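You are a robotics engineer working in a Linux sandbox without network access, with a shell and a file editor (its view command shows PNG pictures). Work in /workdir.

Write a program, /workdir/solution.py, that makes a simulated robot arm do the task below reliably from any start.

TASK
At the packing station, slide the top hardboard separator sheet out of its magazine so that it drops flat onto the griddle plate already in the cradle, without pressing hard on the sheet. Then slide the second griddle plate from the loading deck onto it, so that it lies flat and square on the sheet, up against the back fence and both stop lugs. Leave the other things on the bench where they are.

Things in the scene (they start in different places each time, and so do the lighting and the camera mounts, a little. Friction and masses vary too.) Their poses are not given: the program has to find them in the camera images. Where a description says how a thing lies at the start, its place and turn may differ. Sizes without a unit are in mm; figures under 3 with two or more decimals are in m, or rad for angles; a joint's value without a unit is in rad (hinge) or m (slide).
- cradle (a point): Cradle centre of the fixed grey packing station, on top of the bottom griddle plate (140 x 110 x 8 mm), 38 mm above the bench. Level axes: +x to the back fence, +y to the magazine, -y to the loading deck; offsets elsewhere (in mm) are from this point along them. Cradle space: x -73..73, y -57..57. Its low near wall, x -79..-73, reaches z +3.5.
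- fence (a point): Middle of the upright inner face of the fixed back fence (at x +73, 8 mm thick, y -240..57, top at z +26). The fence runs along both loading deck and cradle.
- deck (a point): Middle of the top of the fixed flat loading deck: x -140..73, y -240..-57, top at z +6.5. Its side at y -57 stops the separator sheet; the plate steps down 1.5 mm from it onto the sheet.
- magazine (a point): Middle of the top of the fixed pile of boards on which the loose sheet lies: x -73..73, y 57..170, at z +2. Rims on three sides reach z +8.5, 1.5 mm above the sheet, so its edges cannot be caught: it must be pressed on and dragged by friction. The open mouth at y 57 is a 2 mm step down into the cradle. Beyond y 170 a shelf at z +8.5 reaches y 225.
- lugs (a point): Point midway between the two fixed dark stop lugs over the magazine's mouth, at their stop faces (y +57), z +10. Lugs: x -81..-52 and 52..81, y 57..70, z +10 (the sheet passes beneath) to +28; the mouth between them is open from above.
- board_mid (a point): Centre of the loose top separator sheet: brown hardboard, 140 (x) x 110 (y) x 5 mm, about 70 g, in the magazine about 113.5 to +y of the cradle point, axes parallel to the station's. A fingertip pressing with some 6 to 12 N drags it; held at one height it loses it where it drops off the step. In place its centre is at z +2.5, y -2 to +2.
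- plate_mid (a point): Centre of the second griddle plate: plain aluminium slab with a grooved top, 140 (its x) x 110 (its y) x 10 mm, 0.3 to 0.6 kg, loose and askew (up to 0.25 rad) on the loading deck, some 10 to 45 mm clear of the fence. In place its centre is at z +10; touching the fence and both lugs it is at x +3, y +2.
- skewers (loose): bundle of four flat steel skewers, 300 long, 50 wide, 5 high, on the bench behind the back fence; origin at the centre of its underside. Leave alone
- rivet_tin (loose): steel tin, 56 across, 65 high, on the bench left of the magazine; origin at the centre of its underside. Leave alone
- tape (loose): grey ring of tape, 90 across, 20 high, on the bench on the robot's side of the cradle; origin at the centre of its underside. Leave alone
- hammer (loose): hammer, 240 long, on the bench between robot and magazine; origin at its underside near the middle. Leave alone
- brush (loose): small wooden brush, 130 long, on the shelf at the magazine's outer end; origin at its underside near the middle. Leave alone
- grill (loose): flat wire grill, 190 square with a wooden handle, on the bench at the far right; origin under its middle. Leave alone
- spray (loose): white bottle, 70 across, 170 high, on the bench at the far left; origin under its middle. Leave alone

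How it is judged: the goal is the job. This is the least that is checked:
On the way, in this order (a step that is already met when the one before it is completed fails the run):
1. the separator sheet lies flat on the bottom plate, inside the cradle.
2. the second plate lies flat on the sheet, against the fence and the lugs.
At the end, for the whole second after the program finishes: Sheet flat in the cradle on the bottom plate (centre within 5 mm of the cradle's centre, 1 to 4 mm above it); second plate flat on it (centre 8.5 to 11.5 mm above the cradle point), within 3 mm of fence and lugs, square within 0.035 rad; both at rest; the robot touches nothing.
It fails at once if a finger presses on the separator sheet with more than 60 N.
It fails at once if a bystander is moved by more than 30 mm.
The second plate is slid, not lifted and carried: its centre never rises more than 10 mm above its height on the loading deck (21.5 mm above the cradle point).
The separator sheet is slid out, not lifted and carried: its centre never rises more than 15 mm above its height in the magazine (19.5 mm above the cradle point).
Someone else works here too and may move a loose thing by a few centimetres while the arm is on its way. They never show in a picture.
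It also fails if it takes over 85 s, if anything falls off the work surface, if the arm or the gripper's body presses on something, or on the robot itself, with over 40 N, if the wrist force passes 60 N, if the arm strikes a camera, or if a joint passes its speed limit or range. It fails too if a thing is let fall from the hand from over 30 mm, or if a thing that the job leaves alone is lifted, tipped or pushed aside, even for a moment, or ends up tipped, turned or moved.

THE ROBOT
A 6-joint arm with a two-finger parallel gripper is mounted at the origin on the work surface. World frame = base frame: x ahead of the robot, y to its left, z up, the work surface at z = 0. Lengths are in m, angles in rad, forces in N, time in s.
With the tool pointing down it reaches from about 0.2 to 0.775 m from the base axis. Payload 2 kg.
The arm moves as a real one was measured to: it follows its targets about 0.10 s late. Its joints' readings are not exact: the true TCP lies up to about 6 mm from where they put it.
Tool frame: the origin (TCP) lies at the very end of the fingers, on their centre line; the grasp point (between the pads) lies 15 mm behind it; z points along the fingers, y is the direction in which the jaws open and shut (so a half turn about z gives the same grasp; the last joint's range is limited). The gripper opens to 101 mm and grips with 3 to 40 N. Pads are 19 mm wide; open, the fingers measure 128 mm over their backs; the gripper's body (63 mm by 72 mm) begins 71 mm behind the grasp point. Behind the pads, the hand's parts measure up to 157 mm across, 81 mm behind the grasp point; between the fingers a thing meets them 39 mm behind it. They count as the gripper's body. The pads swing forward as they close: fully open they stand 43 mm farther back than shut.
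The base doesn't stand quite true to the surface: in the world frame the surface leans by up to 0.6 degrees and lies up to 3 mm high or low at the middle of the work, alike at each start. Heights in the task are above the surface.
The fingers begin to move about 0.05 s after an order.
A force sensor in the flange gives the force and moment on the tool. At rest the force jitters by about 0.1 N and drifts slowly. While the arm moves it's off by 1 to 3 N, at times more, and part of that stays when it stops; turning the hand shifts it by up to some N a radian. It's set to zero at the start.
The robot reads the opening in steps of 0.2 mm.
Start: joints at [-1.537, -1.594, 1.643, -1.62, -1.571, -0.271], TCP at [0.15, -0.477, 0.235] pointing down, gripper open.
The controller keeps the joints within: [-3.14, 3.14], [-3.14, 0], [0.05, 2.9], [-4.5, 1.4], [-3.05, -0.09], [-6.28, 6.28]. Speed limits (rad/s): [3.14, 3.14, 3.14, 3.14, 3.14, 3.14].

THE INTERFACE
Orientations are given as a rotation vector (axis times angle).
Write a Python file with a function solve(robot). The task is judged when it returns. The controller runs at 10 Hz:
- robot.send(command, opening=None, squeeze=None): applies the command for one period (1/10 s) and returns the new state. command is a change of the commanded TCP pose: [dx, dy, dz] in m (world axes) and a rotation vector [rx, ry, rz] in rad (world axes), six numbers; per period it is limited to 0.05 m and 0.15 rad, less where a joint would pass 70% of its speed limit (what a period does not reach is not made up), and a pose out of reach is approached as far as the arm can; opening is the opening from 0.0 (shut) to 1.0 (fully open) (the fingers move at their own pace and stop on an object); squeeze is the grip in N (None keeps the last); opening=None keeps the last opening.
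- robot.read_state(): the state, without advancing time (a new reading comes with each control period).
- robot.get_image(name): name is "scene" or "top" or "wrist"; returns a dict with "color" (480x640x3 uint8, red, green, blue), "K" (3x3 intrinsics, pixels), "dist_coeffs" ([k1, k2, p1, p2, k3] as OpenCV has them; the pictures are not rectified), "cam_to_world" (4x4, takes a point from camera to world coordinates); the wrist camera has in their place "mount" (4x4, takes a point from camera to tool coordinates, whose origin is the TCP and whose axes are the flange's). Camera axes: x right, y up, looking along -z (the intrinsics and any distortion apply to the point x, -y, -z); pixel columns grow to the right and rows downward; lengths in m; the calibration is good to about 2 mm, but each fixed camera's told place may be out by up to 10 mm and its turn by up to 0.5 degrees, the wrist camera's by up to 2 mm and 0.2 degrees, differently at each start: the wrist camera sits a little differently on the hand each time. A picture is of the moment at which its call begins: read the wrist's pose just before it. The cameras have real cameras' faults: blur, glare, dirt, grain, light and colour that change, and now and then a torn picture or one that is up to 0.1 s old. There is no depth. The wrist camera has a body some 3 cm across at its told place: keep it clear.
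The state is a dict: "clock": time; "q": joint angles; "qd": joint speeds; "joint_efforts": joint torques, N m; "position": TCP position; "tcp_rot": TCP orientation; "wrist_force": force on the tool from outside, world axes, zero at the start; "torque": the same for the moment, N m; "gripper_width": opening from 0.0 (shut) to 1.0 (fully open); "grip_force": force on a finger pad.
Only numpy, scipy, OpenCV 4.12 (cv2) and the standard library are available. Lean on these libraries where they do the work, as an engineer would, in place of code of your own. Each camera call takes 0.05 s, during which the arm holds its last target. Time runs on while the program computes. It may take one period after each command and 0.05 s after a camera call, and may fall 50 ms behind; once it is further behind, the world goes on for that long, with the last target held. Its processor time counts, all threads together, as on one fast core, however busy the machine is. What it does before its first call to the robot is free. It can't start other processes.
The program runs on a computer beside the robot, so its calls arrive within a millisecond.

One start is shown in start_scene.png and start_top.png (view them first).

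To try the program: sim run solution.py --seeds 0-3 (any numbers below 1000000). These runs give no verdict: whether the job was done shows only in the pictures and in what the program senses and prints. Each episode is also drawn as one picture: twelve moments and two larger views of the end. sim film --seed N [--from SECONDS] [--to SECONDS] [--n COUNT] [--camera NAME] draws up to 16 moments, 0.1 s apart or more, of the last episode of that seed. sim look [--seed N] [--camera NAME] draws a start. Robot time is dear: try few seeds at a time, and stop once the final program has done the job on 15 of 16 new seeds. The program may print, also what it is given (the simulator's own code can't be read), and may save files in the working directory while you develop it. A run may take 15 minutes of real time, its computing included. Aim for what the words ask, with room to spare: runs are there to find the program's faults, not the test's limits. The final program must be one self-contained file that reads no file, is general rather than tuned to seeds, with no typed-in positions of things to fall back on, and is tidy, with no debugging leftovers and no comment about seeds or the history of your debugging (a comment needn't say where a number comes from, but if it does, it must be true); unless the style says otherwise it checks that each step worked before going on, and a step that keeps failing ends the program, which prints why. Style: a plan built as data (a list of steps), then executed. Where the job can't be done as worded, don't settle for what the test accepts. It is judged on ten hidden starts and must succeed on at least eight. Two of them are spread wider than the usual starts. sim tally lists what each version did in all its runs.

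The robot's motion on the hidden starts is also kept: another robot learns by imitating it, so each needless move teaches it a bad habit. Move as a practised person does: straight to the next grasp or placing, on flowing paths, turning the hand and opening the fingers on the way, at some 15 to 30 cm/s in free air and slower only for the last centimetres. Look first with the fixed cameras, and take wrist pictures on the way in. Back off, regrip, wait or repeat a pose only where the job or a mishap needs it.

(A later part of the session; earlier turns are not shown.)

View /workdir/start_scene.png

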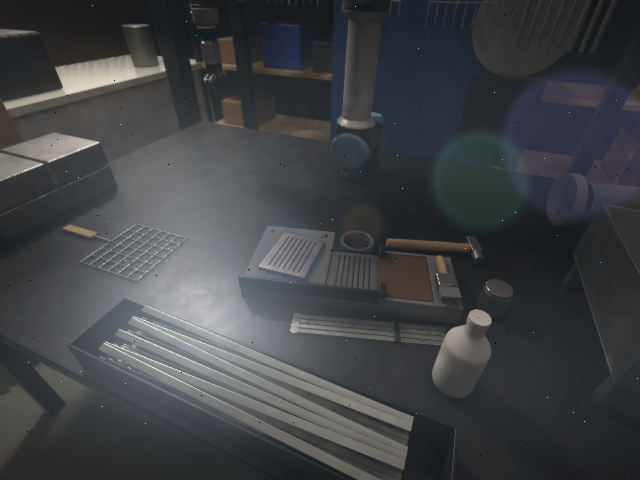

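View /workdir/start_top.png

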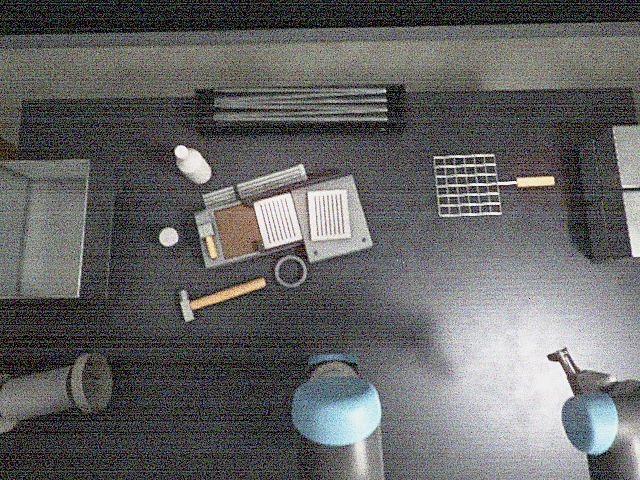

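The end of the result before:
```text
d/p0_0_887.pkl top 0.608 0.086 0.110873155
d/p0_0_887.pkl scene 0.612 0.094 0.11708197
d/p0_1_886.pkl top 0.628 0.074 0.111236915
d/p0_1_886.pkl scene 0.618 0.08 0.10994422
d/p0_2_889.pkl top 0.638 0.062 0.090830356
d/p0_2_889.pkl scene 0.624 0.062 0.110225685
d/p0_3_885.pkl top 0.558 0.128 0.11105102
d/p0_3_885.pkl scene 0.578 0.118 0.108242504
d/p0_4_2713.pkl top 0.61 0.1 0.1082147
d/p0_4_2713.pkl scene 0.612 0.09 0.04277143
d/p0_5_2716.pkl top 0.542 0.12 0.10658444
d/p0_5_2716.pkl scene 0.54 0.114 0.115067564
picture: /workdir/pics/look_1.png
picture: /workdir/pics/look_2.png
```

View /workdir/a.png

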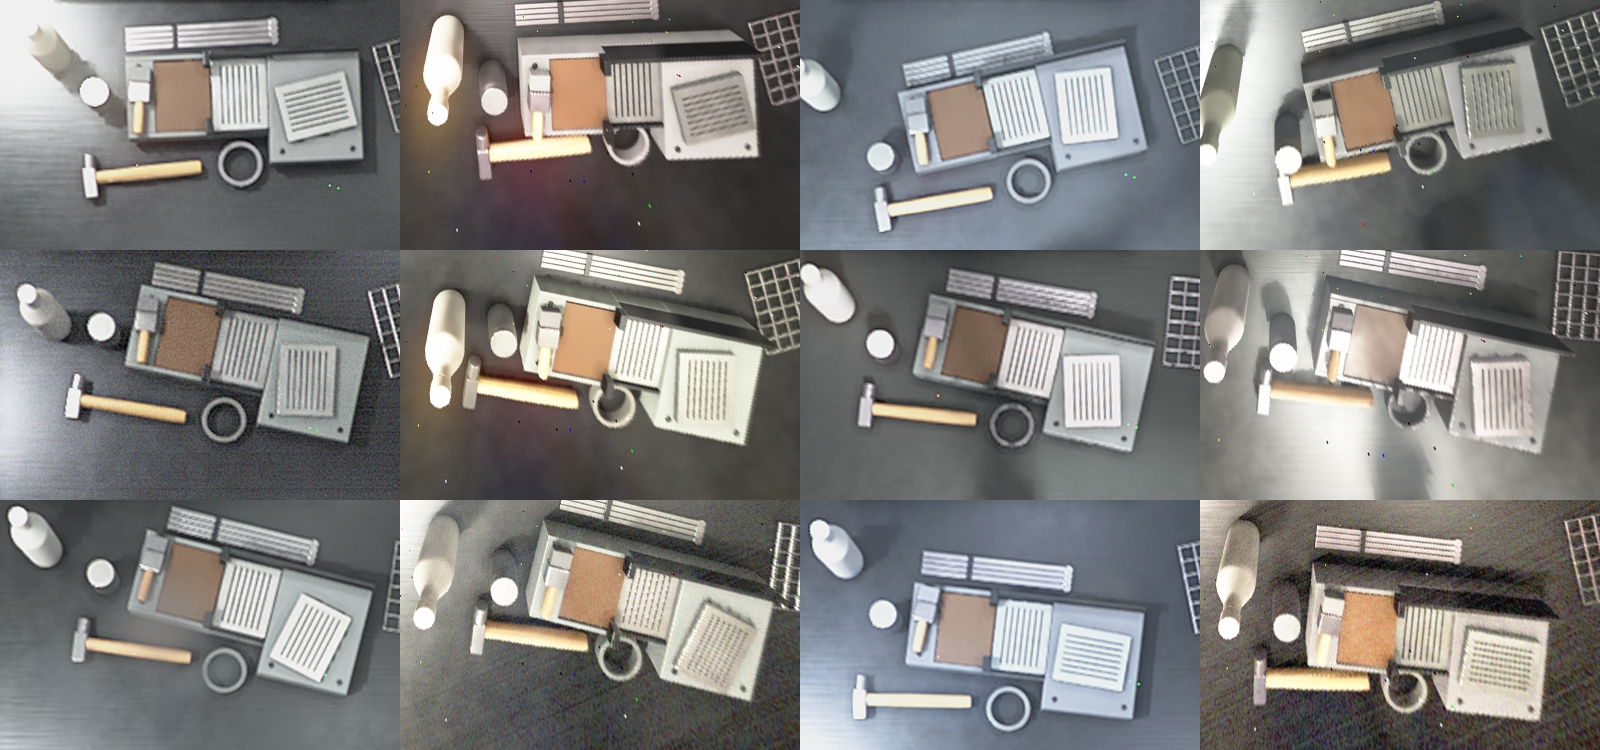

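```bash
cd /workdir; cat > probe1.py <<'E'
import numpy as np, cv2, pickle, time, os
from scipy.spatial.transform import Rotation as R
def ortho(im,z=0.045,res=0.002):
    T=np.linalg.inv(im['cam_to_world']);K=np.array(im['K'])
    xs=np.arange(0.8,0.3,-res);ys=np.arange(0.45,-0.35,-res)
    X,Y=np.meshgrid(xs,ys,indexing='ij')
    P=np.stack([X,Y,0*X+z],-1)@T[:3,:3].T+T[:3,3]
    u=K[0,0]*P[...,0]/-P[...,2]+K[0,2];v=K[1,1]*P[...,1]/P[...,2]+K[1,2]
    return cv2.remap(im['color'],u.astype('f4'),v.astype('f4'),cv2.INTER_CUBIC),xs,ys
def solve(robot):
    s=robot.read_state(); top=robot.get_image('top')
    o,xs,ys=ortho(top)
    g=o.astype('f4');b=(g[...,0]-g[...,2])/(g.sum(-1)+30)
    b=cv2.blur(np.clip(b-np.median(b),0,.12),(55,70));i,j=np.unravel_index(b.argmax(),b.shape)
    c=np.array([xs[i],ys[j],0]);log=[];shots=[]
    p=s['position'].copy();r=R.from_rotvec(s['tcp_rot'])
    def go(q,yaw,n,op,shoot=0):
        nonlocal p,r
        rt=R.from_euler('z',yaw)*R.from_euler('x',np.pi);dr=(rt*r.inv()).as_rotvec();d=q-p
        f=np.diff((1-np.cos(np.linspace(0,np.pi,n+1)))/2)
        for k,a in enumerate(f):
            st=robot.send(np.r_[d*a,dr*a],opening=op);log.append(st)
            if shoot and k%shoot==0 and k>n/2: shots.append((robot.read_state(),robot.get_image('wrist')))
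        p=q;r=rt
        for _ in range(4): log.append(robot.send(np.zeros(6)))
        shots.append((robot.read_state(),robot.get_image('wrist')))
    go(c+[0,-.17,.2],-np.pi/2,26,0.,3)
    go(c+[0,-.0,.13],-np.pi/2,10,0.,2)
    go(c+[0,-.27,.13],-np.pi/2,14,0.8)
    go(c+[0,-.12,.18],0,18,0.)
    pickle.dump(dict(top=top,log=log,shots=shots),open('d/p1_%.4f.pkl'%top['cam_to_world'][0][3],'wb'))
E
sim run probe1.py --seeds 0-1; cat > v2.py <<'E'
import pickle,glob,cv2,numpy as np
for n,f in zip('ab',sorted(glob.glob('d/p1_*'))):
    d=pickle.load(open(f,'rb'));ims=[i['color'] for s,i in d['shots']];print(f,len(ims))
    for s,i in d['shots']:print(s['clock'],s['position'].round(3),s['wrist_force'].round(2),s['torque'].round(3))
    ims=[ims[k] for k in(2,4,6,7,8,9)]
    cv2.imwrite(n+'.png',np.vstack([np.hstack(ims[k:k+2]) for k in(0,2,4)])[...,::-1])
E
python3 v2.py
```

View /workdir/a.png

View /workdir/b.png

```text
seed 0: ran (10.25 s)
  peaks (forces smoothed over 0.04 s; joint_speed as a share of its limit): {'wrist_N': 2.87, 'joint_speed': 0.37}
seed 1: ran (10.25 s)
  peaks (forces smoothed over 0.04 s; joint_speed as a share of its limit): {'wrist_N': 2.77, 'joint_speed': 0.36}
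seed 0 drawn, picture: /workdir/pics/film_8_0.png
seed 1 drawn, picture: /workdir/pics/film_8_1.png
2 run
d/p1_0.2857.pkl 10
1.65 [ 0.406 -0.205  0.213] [-1.39  0.65 -0.3 ] [ 0.011 -0.018 -0.017]
2.0 [ 0.472 -0.134  0.208] [-0.83 -0.4  -0.34] [ 0.023 -0.028 -0.007]
2.35 [ 0.523 -0.079  0.203] [-0.74 -0.19  0.22] [ 0.037 -0.038 -0.012]
2.7 [ 0.552 -0.048  0.2  ] [-1.1  -0.62  0.37] [ 0.045 -0.039 -0.022]
3.25 [ 0.558 -0.042  0.2  ] [-1.2  -0.57  0.  ] [ 0.     0.004 -0.02 ]
4.0 [0.558 0.072 0.153] [-1.23 -0.21 -0.59] [ 0.04  -0.004 -0.021]
4.25 [0.558 0.113 0.136] [-1.09 -0.98 -0.27] [ 0.082 -0.002 -0.01 ]
4.8 [0.558 0.128 0.13 ] [-0.84 -0.65  0.11] [ 0.019 -0.007 -0.015]
6.65 [ 0.558 -0.142  0.13 ] [-1.25  0.16 -0.08] [ 0.014  0.006 -0.021]
8.9 [0.558 0.008 0.18 ] [1.49 4.6  0.21] [ 0.042 -0.022  0.075]
d/p1_0.2914.pkl 10
1.65 [ 0.456 -0.246  0.213] [1.11 0.38 0.51] [ 0.002 -0.036  0.004]
2.0 [ 0.535 -0.186  0.208] [ 1.09 -0.72 -0.03] [ 0.001 -0.048  0.   ]
2.35 [ 0.596 -0.14   0.203] [ 1.59 -0.71 -0.54] [ 0.008 -0.092 -0.011]
2.7 [ 0.631 -0.113  0.2  ] [ 1.52 -0.17 -0.8 ] [ 0.019 -0.091 -0.006]
3.25 [ 0.638 -0.108  0.2  ] [ 1.7  -0.76 -0.15] [-0.012 -0.057 -0.002]
4.0 [0.638 0.006 0.153] [ 0.88 -0.03 -0.38] [ 0.024 -0.06  -0.004]
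4.25 [0.638 0.047 0.136] [ 1.95 -0.95  0.19] [ 0.057 -0.071 -0.003]
4.8 [0.638 0.062 0.13 ] [ 1.84 -0.87  0.02] [-0.02  -0.08  -0.019]
6.65 [ 0.638 -0.208  0.13 ] [ 1.71 -0.02 -0.26] [ 0.007 -0.07   0.011]
8.9 [ 0.638 -0.058  0.18 ] [-6.92 -3.47 -0.4 ] [-0.106  0.22   0.053]
```

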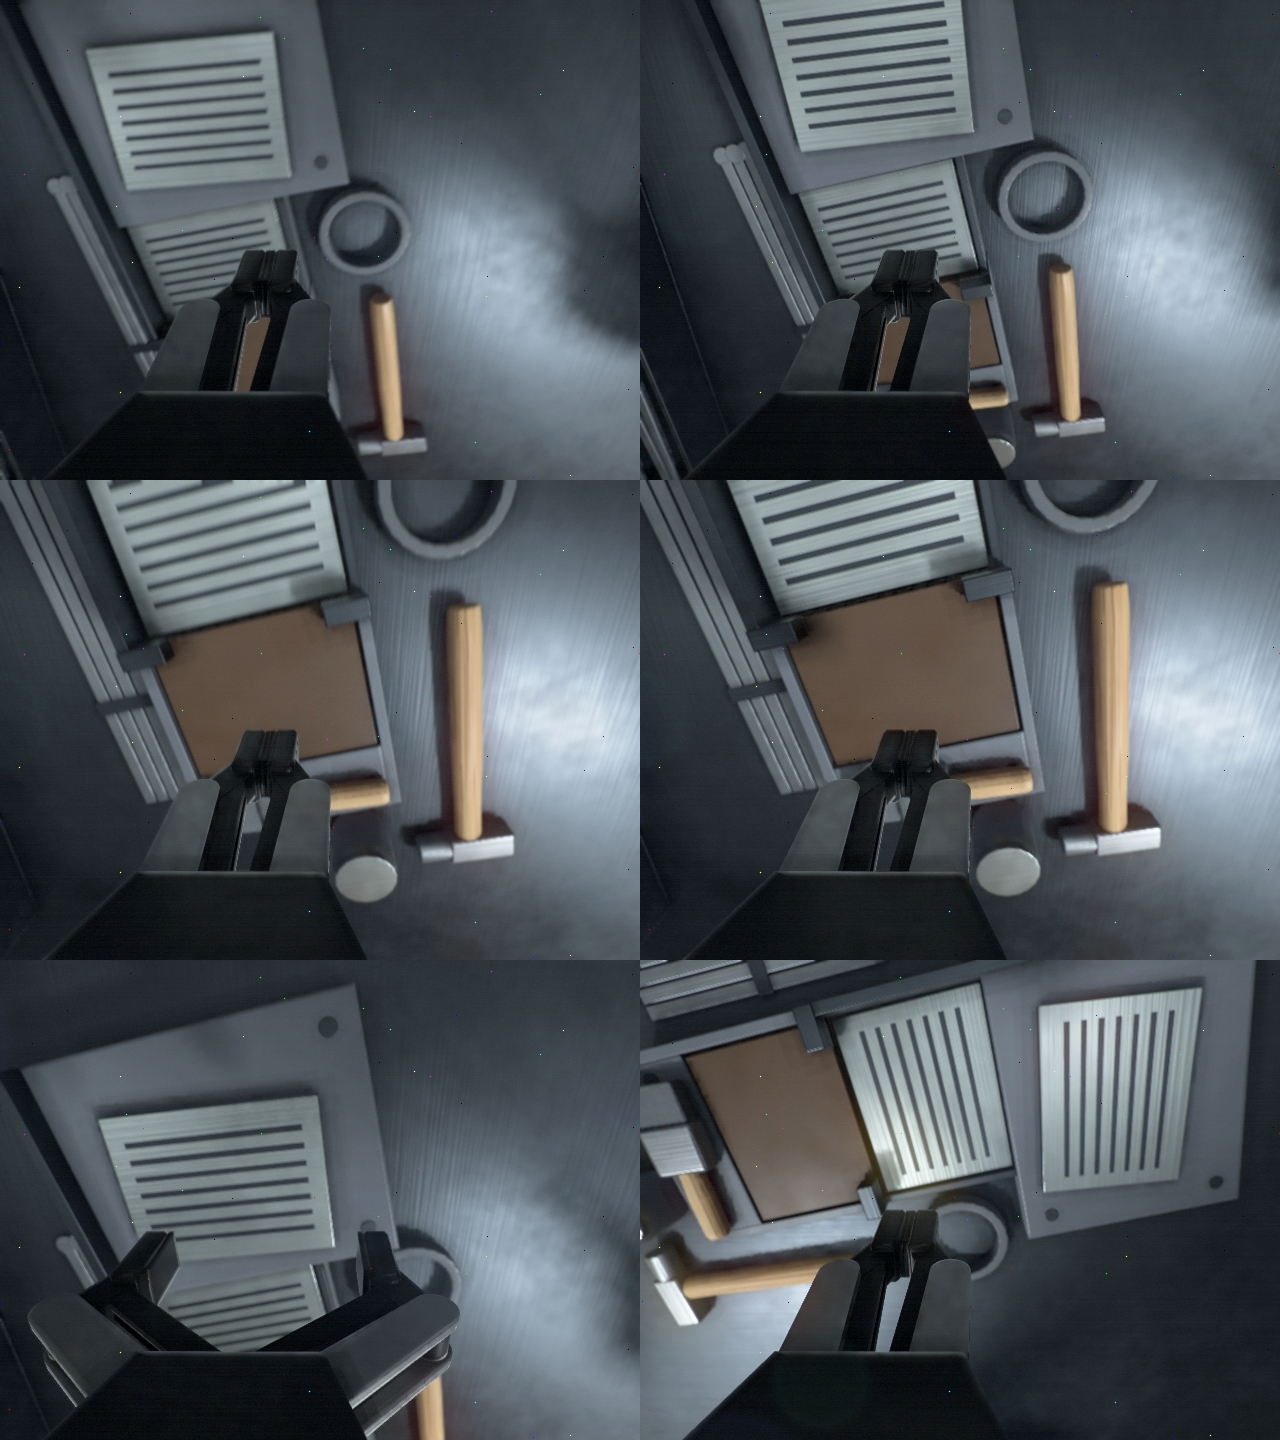

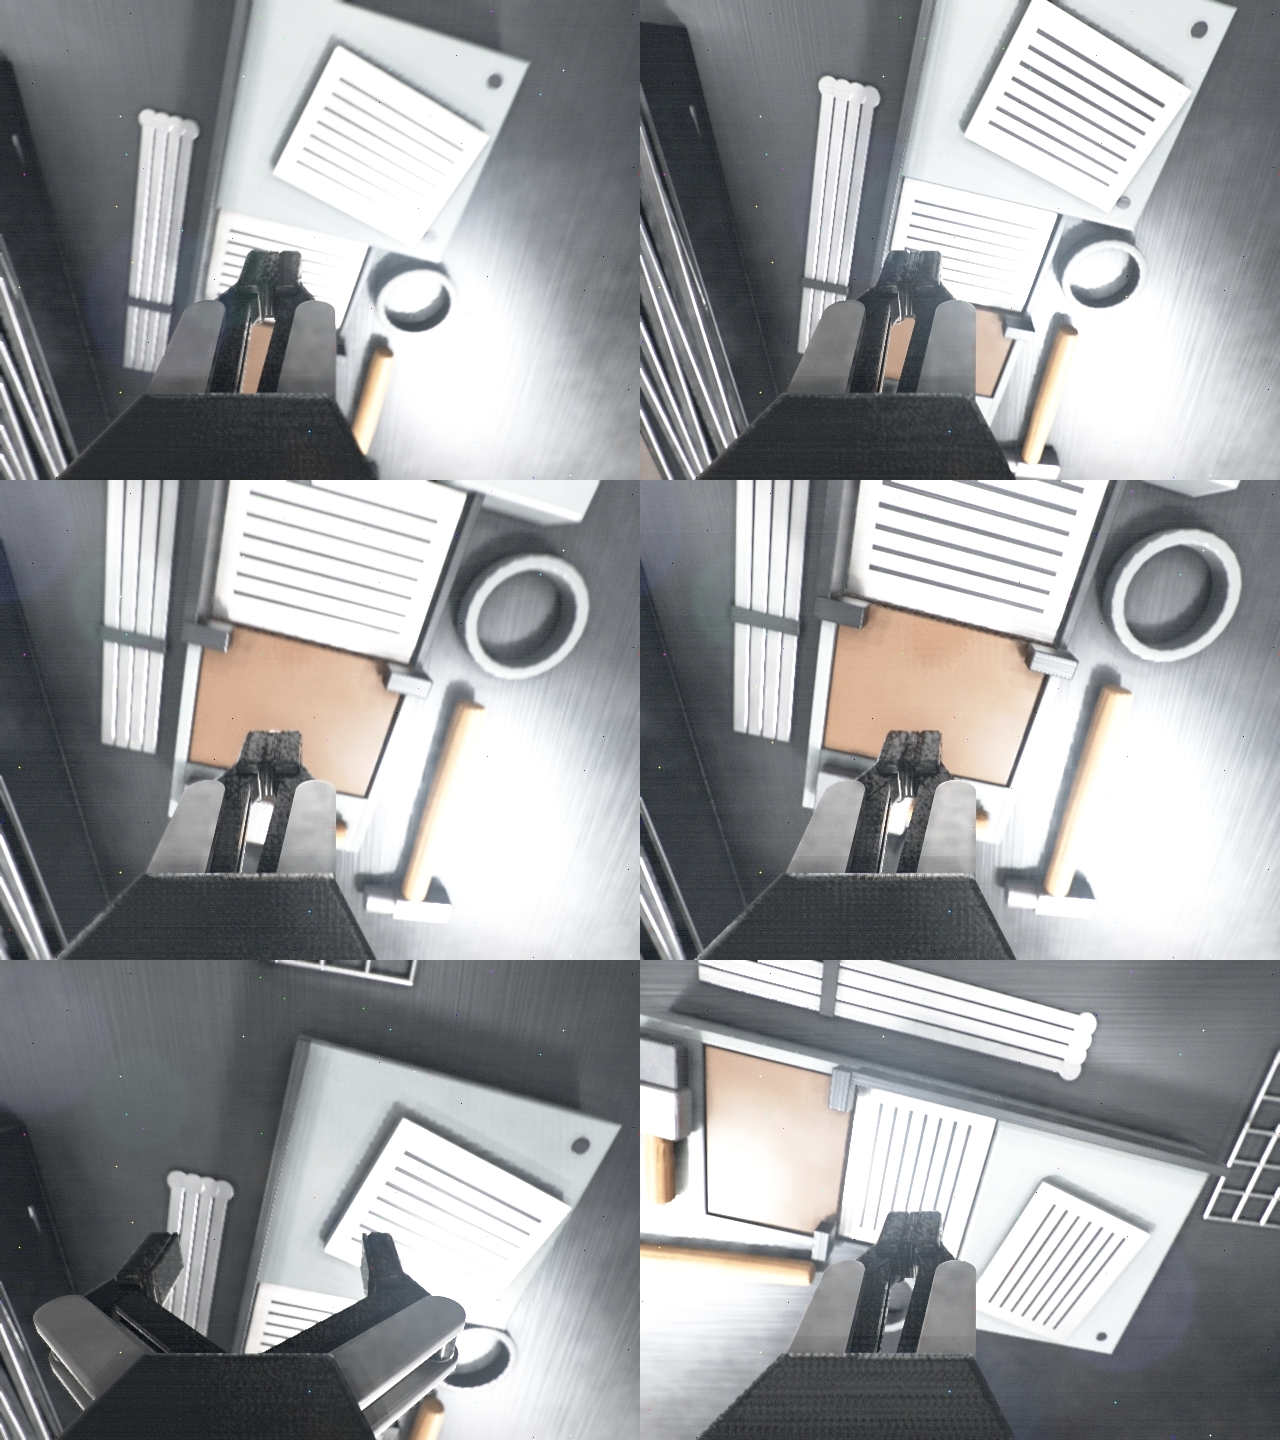

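```bash
cd /workdir; cat > v3.py <<'E'
import pickle,glob,cv2,numpy as np
from scipy.spatial.transform import Rotation as R
d=pickle.load(open('d/p1_0.2857.pkl','rb'))
def rect(s,im,c,yaw,z):
    T=np.eye(4);T[:3,:3]=R.from_rotvec(s['tcp_rot']).as_matrix();T[:3,3]=s['position'];T=np.linalg.inv(T@im['mount'])
    xs=np.arange(.12,-.17,-.0005);ys=np.arange(.25,-.27,-.0005)
    X,Y=np.meshgrid(xs,ys,indexing='ij');P=np.stack([X,Y,0*X+z],-1).reshape(-1,3)@R.from_euler('z',yaw).as_matrix().T+c
    P=(P@T[:3,:3].T+T[:3,3])*[1,-1,-1]
    uv=cv2.projectPoints(P,np.zeros(3),np.zeros(3),np.array(im['K']),np.array(im['dist_coeffs']))[0].reshape(X.shape+(2,)).astype('f4')
    o=cv2.remap(im['color'],uv,None,cv2.INTER_CUBIC)
    o=(255*(o/255.)**.7).astype('u1');return o
c=np.array([.592,.003,0]);o=[rect(*d['shots'][k],c,.24,.040) for k in(9,4)]
cv2.imwrite('a.png',np.vstack(o)[...,::-1])
E
python3 v3.py
```

View /workdir/a.png

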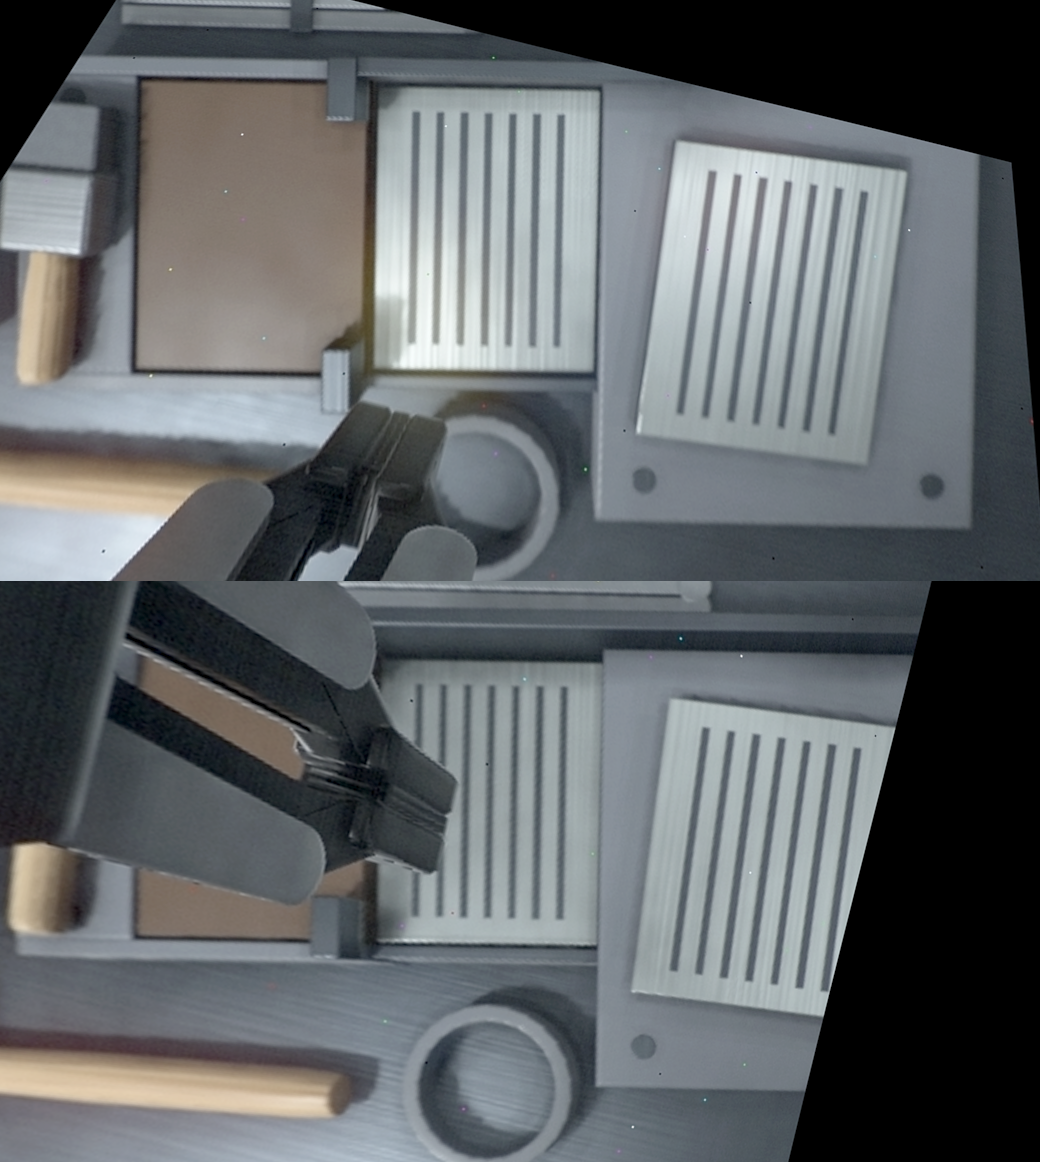

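```bash
cd /workdir; cat > vis.py <<'E'
import cv2
import numpy as np
from scipy.spatial.transform import Rotation

cv2.setNumThreads(1)
MM = 1e-3

# ---------------------------------------------------------------- geometry
# A pose is [x, y, z, yaw]; z is the top face of a plate or sheet.


def turn(yaw):
    c, s = np.cos(yaw), np.sin(yaw)
    return np.array([[c, -s, 0], [s, c, 0], [0, 0, 1]])


def compose(frame, pose):
    """The world pose of `pose`, which is given in `frame`."""
    return np.r_[frame[:3] + turn(frame[3]) @ pose[:3], frame[3] + pose[3]]


def relative(frame, pose):
    """The world pose `pose` as seen from `frame`."""
    return np.r_[turn(-frame[3]) @ (pose[:3] - frame[:3]), pose[3] - frame[3]]


def wrap(angle, period=2 * np.pi):
    return (angle + period / 2) % period - period / 2


# ------------------------------------------------------------------ models
def edge(a, b, z, sign=0, step=6):
    """Samples [x, y, z, nx, ny, sign] along a straight edge given in mm.

    The normal points to the left of a->b; sign is +1 if that side is the
    brighter one, -1 if the darker, 0 if it may be either.
    """
    a, b = np.array(a, float), np.array(b, float)
    length = np.linalg.norm(b - a)
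    count = max(1, round(length / step))
    along = (b - a) / length
    return [[*(a + (b - a) * t) * MM, z * MM, -along[1], along[0], sign]
            for t in (np.arange(count) + 0.5) / count]


def outline(x0, x1, y0, y1, z, sign=0, step=6):
    """A rectangle's edges, normals inward."""
    corners = [(x0, y0), (x1, y0), (x1, y1), (x0, y1)]
    return [e for i in range(4) for e in edge(corners[i - 1], corners[i], z, sign, step)]


class Model:
    """What a thing looks like from above: edges, dark marks and brown patches (mm)."""

    def __init__(self, edges, marks=(), brown=()):
        self.outer = np.array(edges)
        self.edges = np.array(list(edges) + [e for m in marks for e in outline(*m, 0, -1, 12)])
        self.marks, self.brown = marks, brown
        self.cache = {}

    def template(self, yaw, cell):
        """Feature template turned by yaw, and the place of its first cell."""
        key = (round(yaw, 4), cell)
        if key not in self.cache:
            spin = turn(yaw)[:2, :2]
            points = self.outer[:, :2] @ spin.T
            corner = np.floor(points.min(0) / cell - 2) * cell
            size = np.ceil((points.max(0) - corner) / cell + 3).astype(int)
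            fine = 4
            layers = np.zeros((4, size[1] * fine, size[0] * fine), np.float32)

            def pixels(p):
                return np.round(((p - corner) / cell + 0.5) * fine - 0.5).astype(np.int32)

            def fill(layer, boxes):
                for x0, x1, y0, y1 in boxes:
                    box = np.array([(x0, y0), (x1, y0), (x1, y1), (x0, y1)]) * MM
                    cv2.fillConvexPoly(layer, pixels(box @ spin.T), 1.0)

            for p, n in zip(points, self.outer[:, 3:5] @ spin.T):
                ends = pixels(p + np.outer([-3 * MM, 3 * MM], [n[1], -n[0]]))
                cv2.line(layers[0], *ends.tolist(), n[0] ** 2 - n[1] ** 2, fine)
                cv2.line(layers[1], *ends.tolist(), 2 * n[0] * n[1], fine)
            fill(layers[2], self.marks)
            fill(layers[3], self.brown)
            edges_x, edges_d, marks, brown = (
                cv2.resize(layer, tuple(size), interpolation=cv2.INTER_AREA) for layer in layers)
            parts = [np.dstack([edges_x, edges_d]), band_pass(-marks, cell), brown]
            parts = [weight * p / max(np.sum(p * p), 1e-6) for weight, p in zip((2, 1, 1), parts)]
            total = 2 + bool(self.marks) + bool(self.brown)
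            self.cache[key] = np.dstack(parts) / total, corner
        return self.cache[key]


GROOVES = [(-58, 58, y - 2, y + 2) for y in range(-36, 37, 12)]
FIXTURE = (edge((-140, -57), (-140, -240), 6.5) + edge((-140, -240), (73, -240), 6.5)
           + edge((73, -57), (-140, -57), 6.5) + edge((73, -240), (73, 57), 26)
           + edge((73, 75), (73, 170), 8.5, -1) + edge((73, 170), (-73, 170), 8.5, -1)
           + edge((-73, 170), (-73, 75), 8.5, -1) + edge((-70, 50), (-70, -50), 0)
           + outline(-81, -52, 57, 70, 28) + outline(52, 81, 57, 70, 28))
STATION = Model(FIXTURE, GROOVES, brown=[(-66, 66, 70, 165)])
PLATE = Model(outline(-70, 70, -55, 55, 0), GROOVES)
SHEET = Model(outline(-70, 70, -55, 55, 0), brown=[(-70, 70, -55, 55)])


# ------------------------------------------------------------------ vision
def band_pass(image, cell):
    return (cv2.GaussianBlur(image, (0, 0), 1 * MM / cell)
            - cv2.GaussianBlur(image, (0, 0), 5 * MM / cell))


class View:
    """One picture with its camera's pose."""

    def __init__(self, shot, state=None):
        self.K, self.dist = np.array(shot["K"], float), np.array(shot["dist_coeffs"], float)
        self.color = shot["color"]
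        self.clear = np.zeros(self.color.shape[:2], np.uint8)
        self.clear[4:-4, 4:-4] = 1
        if state is None:
            self.to_camera = np.linalg.inv(shot["cam_to_world"])
        else:
            self.to_camera = np.linalg.inv(shot["mount"])
            self.mask_hand(state["gripper_width"])
            tool = np.eye(4)
            tool[:3, :3] = Rotation.from_rotvec(state["tcp_rot"]).as_matrix()
            tool[:3, 3] = state["position"]
            self.to_camera = self.to_camera @ np.linalg.inv(tool)
            self.color = cv2.medianBlur(self.color, 3)
        self.gray = cv2.cvtColor(self.color, cv2.COLOR_RGB2GRAY).astype(np.float32)

    def mask_hand(self, opening):
        half, back = opening * 50.5, finger_setback(opening) / MM
        for side in (-1, 1):
            pad = [(x, side * y, z - back) for x in (-13, 13) for y in (half - 3, half + 17) for z in (4, -35)]
            link = [(x, side * y, z) for x in (-18, 18)
                    for y, z in ((half + 32, -35 - back), (half - 3, -35 - back), (0, -95), (42, -100))]
            for part in (pad, link):
                hull = cv2.convexHull(self.project(np.array(part) * MM).astype(np.int32))
                cv2.fillConvexPoly(self.clear, hull, 0)
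        self.clear[int(self.project(np.array([[33, 0, -90]]) * MM)[0, 1]):] = 0

    def project(self, points):
        p = points @ self.to_camera[:3, :3].T + self.to_camera[:3, 3]
        depth = np.maximum(-p[..., 2], 0.02)
        x, y = np.clip(p[..., 0] / depth, -1.1, 1.1), np.clip(-p[..., 1] / depth, -1.1, 1.1)
        k1, k2, p1, p2, k3 = self.dist
        r2 = x * x + y * y
        radial = 1 + r2 * (k1 + r2 * (k2 + r2 * k3))
        u = x * radial + 2 * p1 * x * y + p2 * (r2 + 2 * x * x)
        v = y * radial + 2 * p2 * x * y + p1 * (r2 + 2 * y * y)
        return np.stack([u * self.K[0, 0] + self.K[0, 2], v * self.K[1, 1] + self.K[1, 2]], -1).astype(np.float32)

    def features(self, frame, low, high, cell):
        """Edge direction, fine shading and brownness on a level grid in `frame`."""
        x, y = np.meshgrid(*(np.arange(a, b, cell) for a, b in zip(low, high)))
        where = self.project(np.dstack([x, y, 0 * x]) @ turn(frame[3]).T + frame[:3])
        rgb = cv2.remap(self.color, where, None, cv2.INTER_LINEAR, borderMode=cv2.BORDER_REPLICATE).astype(np.float32)
        clear = cv2.remap(self.clear, where, None, cv2.INTER_NEAREST)
        shade = np.log(rgb.mean(2) + 20)
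        smooth = cv2.GaussianBlur(shade, (0, 0), 0.7)
        gx, gy = (cv2.Sobel(smooth, cv2.CV_32F, *d, scale=1 / 8) for d in ((1, 0), (0, 1)))
        power = gx * gx + gy * gy + 0.02 ** 2
        fine = band_pass(shade, cell)
        fine *= 0.35 / np.sqrt(cv2.GaussianBlur(fine * fine, (0, 0), 8 * MM / cell) + 0.015 ** 2)
        warm = cv2.blur((rgb[..., 0] - rgb[..., 2]) / (rgb.sum(2) + 30), (3, 3))
        brown = np.clip((warm - np.quantile(warm, 0.3)) / 0.08, 0, 1)
        return np.dstack([(gx * gx - gy * gy) / power, 2 * gx * gy / power, fine, brown]) * clear[..., None]

    def search(self, model, frame, reach, yaws, cell=2 * MM):
        """Best match within `reach` (x, y) of `frame`, turned by one of `yaws`: (pose, score)."""
        templates = [model.template(yaw, cell) for yaw in yaws]
        steps = np.ceil(np.array(reach) / cell).astype(int)
        low = np.min([c for _, c in templates], 0) - steps * cell
        high = np.max([c + np.array(t.shape[1::-1]) * cell for t, c in templates], 0) + (steps + 1) * cell
        features = self.features(frame, low, high, cell).astype(np.float32)
        best = (-np.inf, None)
        for yaw, (template, corner) in zip(yaws, templates):
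            i, j = np.round((corner - low) / cell).astype(int) - steps
            window = features[j:j + template.shape[0] + 2 * steps[1], i:i + template.shape[1] + 2 * steps[0]]
            _, score, _, peak = cv2.minMaxLoc(cv2.matchTemplate(window, template, cv2.TM_CCORR))
            if score > best[0]:
                best = (score, np.r_[(np.array(peak) - steps) * cell, 0, yaw])
        return compose(frame, best[1]), best[0]

    def refine(self, model, pose, free_height=False):
        """Fit the model's edges to the picture: (pose, share of visible edges that fit, their number)."""
        pose = np.array(pose, float)
        stiffness = np.diag([1, 1, 0.3 if free_height else 1e6, 1e-3])
        sign = model.edges[:, 5:]
        for span in (4 * MM, 3 * MM, 2 * MM, 2 * MM):
            spin = turn(pose[3])
            arm = model.edges[:, :3] @ spin.T
            normal = model.edges[:, 3:5] @ spin[:, :2].T
            offsets = np.arange(-span - MM, span + 1.1 * MM, 0.5 * MM)
            where = self.project((pose[:3] + arm)[:, None] + offsets[:, None] * normal[:, None])
            visible = cv2.remap(self.clear, where, None, cv2.INTER_NEAREST).all(1)
            profile = cv2.remap(self.gray, where, None, cv2.INTER_CUBIC)
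            slope = profile[:, 4:] - profile[:, :-4]
            slope = np.where(sign == 0, np.abs(slope), slope * sign)
            top = slope.max(1)
            near_top = np.maximum(slope - 0.8 * top[:, None], 0) + 1e-9
            shift = near_top @ offsets[2:-2] / near_top.sum(1)
            found = visible & (top > 3) & (np.abs(shift) < span - 0.3 * MM)
            ray = pose[:3] + arm - np.linalg.inv(self.to_camera)[:3, 3]
            jacobian = np.c_[normal[:, :2], -np.sum(ray * normal, 1) / ray[:, 2], np.cross(arm, normal)[:, 2]]
            change = np.zeros(4)
            for scale in (span, span / 2, span / 3):
                weight = found * np.minimum(top / 12, 1) / (1 + ((shift - jacobian @ change) / scale) ** 2) ** 2
                change = np.linalg.solve(jacobian.T * weight @ jacobian + 0.1 * stiffness, jacobian.T * weight @ shift)
            pose += change
        fitting = np.sum(found & (np.abs(shift - jacobian @ change) < MM))
        return pose, fitting / max(visible.sum(), 1), fitting


def finger_setback(opening):
    """How far the fingertips stand behind the TCP at this opening."""
    link, start = 0.055, 0.07
    return link * (np.cos(start) - np.sqrt(max(1 - (np.sin(start) + opening * 0.0505 / link) ** 2, 0)))
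E
cat > t1.py <<'E'
import pickle,glob,time
from vis import *
np.set_printoptions(precision=4,suppress=True,linewidth=160)
def draw(v,img,m,pose,col):
    for u in v.project(m.edges[:,:3]@turn(pose[3]).T+pose[:3]): cv2.circle(img,(int(u[0]*16),int(u[1]*16)),8,col,-1,cv2.LINE_AA,4)
def first(shot):
    v=View(shot);t=time.process_time()
    st,sc=v.search(STATION,np.array([.55,0,.038,0]),(.2,.3),np.arange(-20,21)*.04,3*MM)
    st2,q,n=v.refine(STATION,st);t1=time.process_time()
    pl,s2=v.search(PLATE,compose(st2,np.array([-.03,-.145,.0165,0])),(.06,.06),np.arange(-26,26)*.06,2*MM)
    pl2,q2,n2=v.refine(PLATE,pl)
    print(st2,'%.2f %.2f'%(sc,q),relative(st2,pl2),'%.2f %.2f'%(s2,q2),'t %.2f %.2f'%(t1-t,time.process_time()-t1))
    return st2,pl2
if __name__=='__main__':
  print([round(finger_setback(o)*1e3,1) for o in(0,.5,.8,1)])
  for f in sorted(glob.glob('d/p0_*')):
    d=pickle.load(open(f,'rb'))
    for n in('top','scene'):
        for k in range(2):print(n[:3],end=' ');first(d[n][k])
  for n,f in zip('ab',sorted(glob.glob('d/p1_*'))):
    d=pickle.load(open(f,'rb'));st0,pl0=first(d['top']);ims=[]
    for s,i in d['shots']:
        t=time.process_time();v=View(i,s)
        st,sc=v.search(STATION,st0,(.03,.03),[0.]);st,q,n1=v.refine(STATION,st,True);t1=time.process_time()
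        g=compose(st,relative(st0,pl0));pl,s2=v.search(PLATE,g,(.04,.04),np.arange(-4,5)*.06);pl,q2,n2=v.refine(PLATE,pl,True);t2=time.process_time()
        sh,s3=v.search(SHEET,compose(st,np.array([0,.06,.007,0])),(.006,.07),[0.]);sh,q3,n3=v.refine(SHEET,sh)
        print(st,'%.2f %.2f %d'%(sc,q,n1),relative(st,pl),'%.2f %.2f %d'%(s2,q2,n2),relative(st,sh),'%.2f %.2f %d'%(s3,q3,n3),'t %.3f %.3f'%(t1-t,t2-t1))
        img=i['color'].copy();img[v.clear==0,2]=160;draw(v,img,STATION,st,(255,0,0));draw(v,img,PLATE,pl,(0,200,0));draw(v,img,SHEET,sh,(255,255,0));ims.append(img)
    ims=[ims[k] for k in(2,4,6,7,8,9)]
    cv2.imwrite(n+'.png',np.vstack([np.hstack(ims[k:k+2]) for k in(0,2,4)])[...,::-1])
E
OMP_NUM_THREADS=1 python3 t1.py
```

View /workdir/a.png

```text
[np.float64(0.0), np.float64(8.2), np.float64(22.2), np.float64(46.4)]
top [ 0.6135 -0.0291  0.038   0.039 ] 0.95 0.67 [-0.0337 -0.1497  0.0165 -1.369 ] 1.14 0.79 t 1.45 0.58
top [ 0.6135 -0.0291  0.038   0.0395] 0.95 0.68 [-0.0337 -0.1497  0.0165 -1.3712] 1.15 0.78 t 0.68 0.29
sce [ 0.607  -0.02    0.038   0.0453] 0.86 0.57 [-0.0236 -0.1483  0.0165 -1.3779] 1.02 0.69 t 0.71 0.26
sce [ 0.607  -0.02    0.038   0.0451] 0.86 0.54 [-0.0236 -0.1483  0.0165 -1.3777] 1.03 0.70 t 0.64 0.25
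top [ 0.6028 -0.0373  0.038  -0.2151] 0.97 0.53 [-0.0356 -0.1347  0.0165  0.1701] 1.07 0.71 t 0.63 0.25
top [ 0.6032 -0.0372  0.038  -0.2134] 0.98 0.53 [-0.0367 -0.1349  0.0165  0.1683] 1.07 0.72 t 0.62 0.27
sce [ 0.5905 -0.03    0.038  -0.202 ] 0.83 0.48 [-0.0317 -0.1326  0.0165  0.16  ] 0.71 0.77 t 0.67 0.30
sce [ 0.5905 -0.03    0.038  -0.2025] 0.83 0.49 [-0.0316 -0.1326  0.0165  0.1604] 0.71 0.77 t 0.70 0.38
top [ 0.6068 -0.0427  0.038  -0.2476] 1.02 0.70 [-0.0499 -0.1423  0.0165 -0.2281] 1.14 0.85 t 1.01 0.41
top [ 0.6067 -0.0427  0.038  -0.2479] 1.02 0.70 [-0.05   -0.1423  0.0165 -0.2275] 1.14 0.87 t 1.01 0.39
sce [ 0.5824 -0.0443  0.038  -0.2306] 0.78 0.49 [-0.034  -0.1315  0.0165 -0.2258] 0.71 0.47 t 0.72 0.29
sce [ 0.5869 -0.0453  0.038  -0.2392] 0.76 0.46 [-0.0373 -0.1321  0.0165 -0.2159] 0.65 0.45 t 0.71 0.26
top [0.585  0.0186 0.038  0.2267] 0.98 0.74 [-0.0298 -0.1362  0.0165 -0.1135] 1.13 0.89 t 0.75 0.31
top [0.585  0.0187 0.038  0.2268] 0.98 0.75 [-0.0298 -0.1362  0.0165 -0.1138] 1.13 0.88 t 0.78 0.30
sce [0.5882 0.0056 0.038  0.2283] 0.88 0.45 [-0.0112 -0.1352  0.0165 -0.1102] 0.83 0.69 t 0.79 0.35
sce [0.5883 0.0056 0.038  0.229 ] 0.88 0.45 [-0.0114 -0.1352  0.0165 -0.1114] 0.84 0.70 t 0.76 0.30
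top [ 0.5854 -0.0097  0.038  -0.2201] 1.00 0.61 [-0.0405 -0.1347  0.0165  0.2454] 1.19 0.87 t 0.72 0.29
top [ 0.5854 -0.0098  0.038  -0.2204] 0.99 0.62 [-0.0403 -0.1346  0.0165  0.2459] 1.18 0.87 t 0.71 0.28
sce [ 0.5753 -0.0284  0.038  -0.193 ] 0.63 0.42 [-0.0365 -0.1266  0.0165  0.2331] 0.91 0.59 t 0.74 0.31
sce [ 0.5753 -0.0284  0.038  -0.1934] 0.63 0.42 [-0.0364 -0.1267  0.0165  0.2343] 0.89 0.57 t 0.74 0.29
top [ 0.5286  0.0077  0.038  -0.1158] 0.95 0.65 [-0.0279 -0.1433  0.0165  1.5073] 1.12 0.84 t 0.74 0.29
top [ 0.5285  0.0077  0.038  -0.1155] 0.96 0.66 [-0.0278 -0.1432  0.0165  1.5064] 1.13 0.85 t 0.75 0.30
sce [ 0.5099 -0.01    0.038  -0.115 ] 0.72 0.47 [ 0.001  -0.1239  0.0165  1.5125] 0.70 0.47 t 0.75 0.32
sce [ 0.5104 -0.0102  0.038  -0.1129] 0.72 0.49 [ 0.0001 -0.1239  0.0165  1.5161] 0.71 0.47 t 0.73 0.29
[0.585  0.0186 0.038  0.227 ] 0.97 0.75 [-0.0299 -0.1361  0.0165 -0.1141] 1.12 0.88 t 0.84 0.28
[0.5998 0.0086 0.04   0.2244] 0.19 0.96 76 [-0.0301 -0.1374  0.0178 -0.1165] 0.96 0.86 190 [ 0.0019 -0.0021  0.007  -0.0043] 0.21 0.96 24 t 0.034 0.047
[0.6003 0.0097 0.0394 0.2223] 0.34 0.86 137 [-0.0289 -0.1377  0.0184 -0.1163] 1.16 0.97 229 [-0.0035  0.002   0.007  -0.0068] 0.30 0.91 31 t 0.027 0.052
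[0.5996 0.0096 0.0406 0.229 ] 0.31 0.87 145 [-0.0292 -0.1368  0.0167 -0.1231] 1.21 0.99 233 [-0.0026  0.002   0.007  -0.0153] 0.39 0.82 32 t 0.036 0.061
[0.5999 0.0101 0.0408 0.2245] 0.37 0.89 176 [-0.0296 -0.1372  0.0166 -0.1178] 0.93 1.00 211 [-0.0034 -0.0002  0.007  -0.0021] 0.52 0.62 31 t 0.032 0.041
[0.5998 0.0101 0.0412 0.2232] 0.39 0.91 191 [-0.0297 -0.1374  0.0166 -0.1165] 0.89 1.00 203 [-0.0008 -0.0004  0.007   0.0034] 0.53 0.75 38 t 0.032 0.042
[0.5988 0.0114 0.0403 0.2205] 0.56 0.94 248 [ 0.0083 -0.1059  0.0173  0.0022] 0.25 0.71 24 [-0.0033  0.0028  0.007   0.0038] 0.83 0.77 61 t 0.025 0.045
[0.5987 0.0114 0.0401 0.2212] 0.53 0.95 190 [-0.0194 -0.0971  0.0165  0.1259] 0.00 0.00 0 [-0.0007  0.1091  0.007   0.0059] 0.75 0.78 46 t 0.023 0.045
[0.5985 0.0107 0.0408 0.2199] 0.49 0.90 151 [-0.0742 -0.1713  0.0165 -0.3541] 0.00 0.00 0 [-0.0007  0.1094  0.007   0.0034] 0.85 0.75 49 t 0.030 0.049
[0.6007 0.0095 0.0411 0.2187] 0.21 0.97 90 [-0.0298 -0.1375  0.0167 -0.1112] 1.04 1.00 213 [-0.0026 -0.0126  0.007   0.0037] 0.06 0.38 6 t 0.025 0.051
[0.5959 0.011  0.0412 0.2199] 0.90 0.89 326 [-0.0295 -0.1376  0.0158 -0.1148] 1.14 1.00 236 [0.0016 0.1086 0.007  0.0291] 1.03 0.34 28 t 0.032 0.060
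[ 0.6067 -0.0426  0.038  -0.2474] 1.02 0.70 [-0.0499 -0.1423  0.0165 -0.2281] 1.14 0.85 t 0.75 0.33
[ 0.6124 -0.0414  0.0421 -0.2374] 0.21 0.77 84 [-0.0553 -0.1466  0.0253 -0.2208] 0.50 0.68 84 [-0.0057  0.0108  0.007   0.008 ] 0.12 0.87 13 t 0.033 0.053
[ 0.6068 -0.0384  0.0344 -0.2435] 0.24 0.75 91 [-0.0472 -0.1442  0.0299 -0.215 ] 0.54 0.54 111 [0.0036 0.0045 0.007  0.0092] 0.16 0.76 13 t 0.030 0.050
[ 0.6074 -0.0378  0.0371 -0.2448] 0.29 0.72 107 [-0.0469 -0.1422  0.0251 -0.2233] 0.87 0.62 147 [ 0.0012 -0.0014  0.007   0.0253] 0.29 1.00 39 t 0.027 0.056
[ 0.6075 -0.0371  0.0381 -0.2433] 0.30 0.64 132 [-0.0474 -0.142   0.0218 -0.2305] 1.01 0.71 166 [ 0.0023 -0.0017  0.007   0.006 ] 0.40 0.98 48 t 0.025 0.040
[ 0.6079 -0.0372  0.0383 -0.2461] 0.32 0.64 137 [-0.0478 -0.1424  0.0207 -0.2273] 1.02 0.83 192 [ 0.0025 -0.0017  0.007   0.0084] 0.44 0.83 44 t 0.024 0.040
[ 0.6064 -0.0349  0.0336 -0.2466] 0.43 0.58 165 [-0.0692 -0.1118  0.0104  0.0111] 0.33 0.44 44 [ 0.0024 -0.0011  0.007   0.0036] 0.80 0.99 81 t 0.030 0.057
[ 0.6075 -0.0371  0.039  -0.2483] 0.52 0.68 167 [-0.0654 -0.11    0.0158 -0.0046] 0.16 1.00 14 [0.0003 0.1092 0.007  0.0067] 0.70 0.71 40 t 0.034 0.056
[ 0.6077 -0.0376  0.0392 -0.2439] 0.52 0.86 174 [-0.0743 -0.1053  0.0205 -0.1703] 0.08 0.56 5 [ 0.0032  0.1094  0.007  -0.0002] 0.76 0.64 38 t 0.029 0.052
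[ 0.6045 -0.0377  0.0352 -0.2441] 0.21 0.91 77 [-0.0445 -0.1427  0.0236 -0.2255] 0.65 0.60 96 [0.006 0.074 0.007 0.   ] 0.00 0.00 0 t 0.030 0.059
[ 0.6063 -0.0393  0.0413 -0.2471] 0.55 0.81 208 [-0.0477 -0.1401  0.0189 -0.2223] 0.53 0.66 78 [ 0.0023  0.1134  0.007  -0.0036] 0.88 0.79 61 t 0.035 0.058
```

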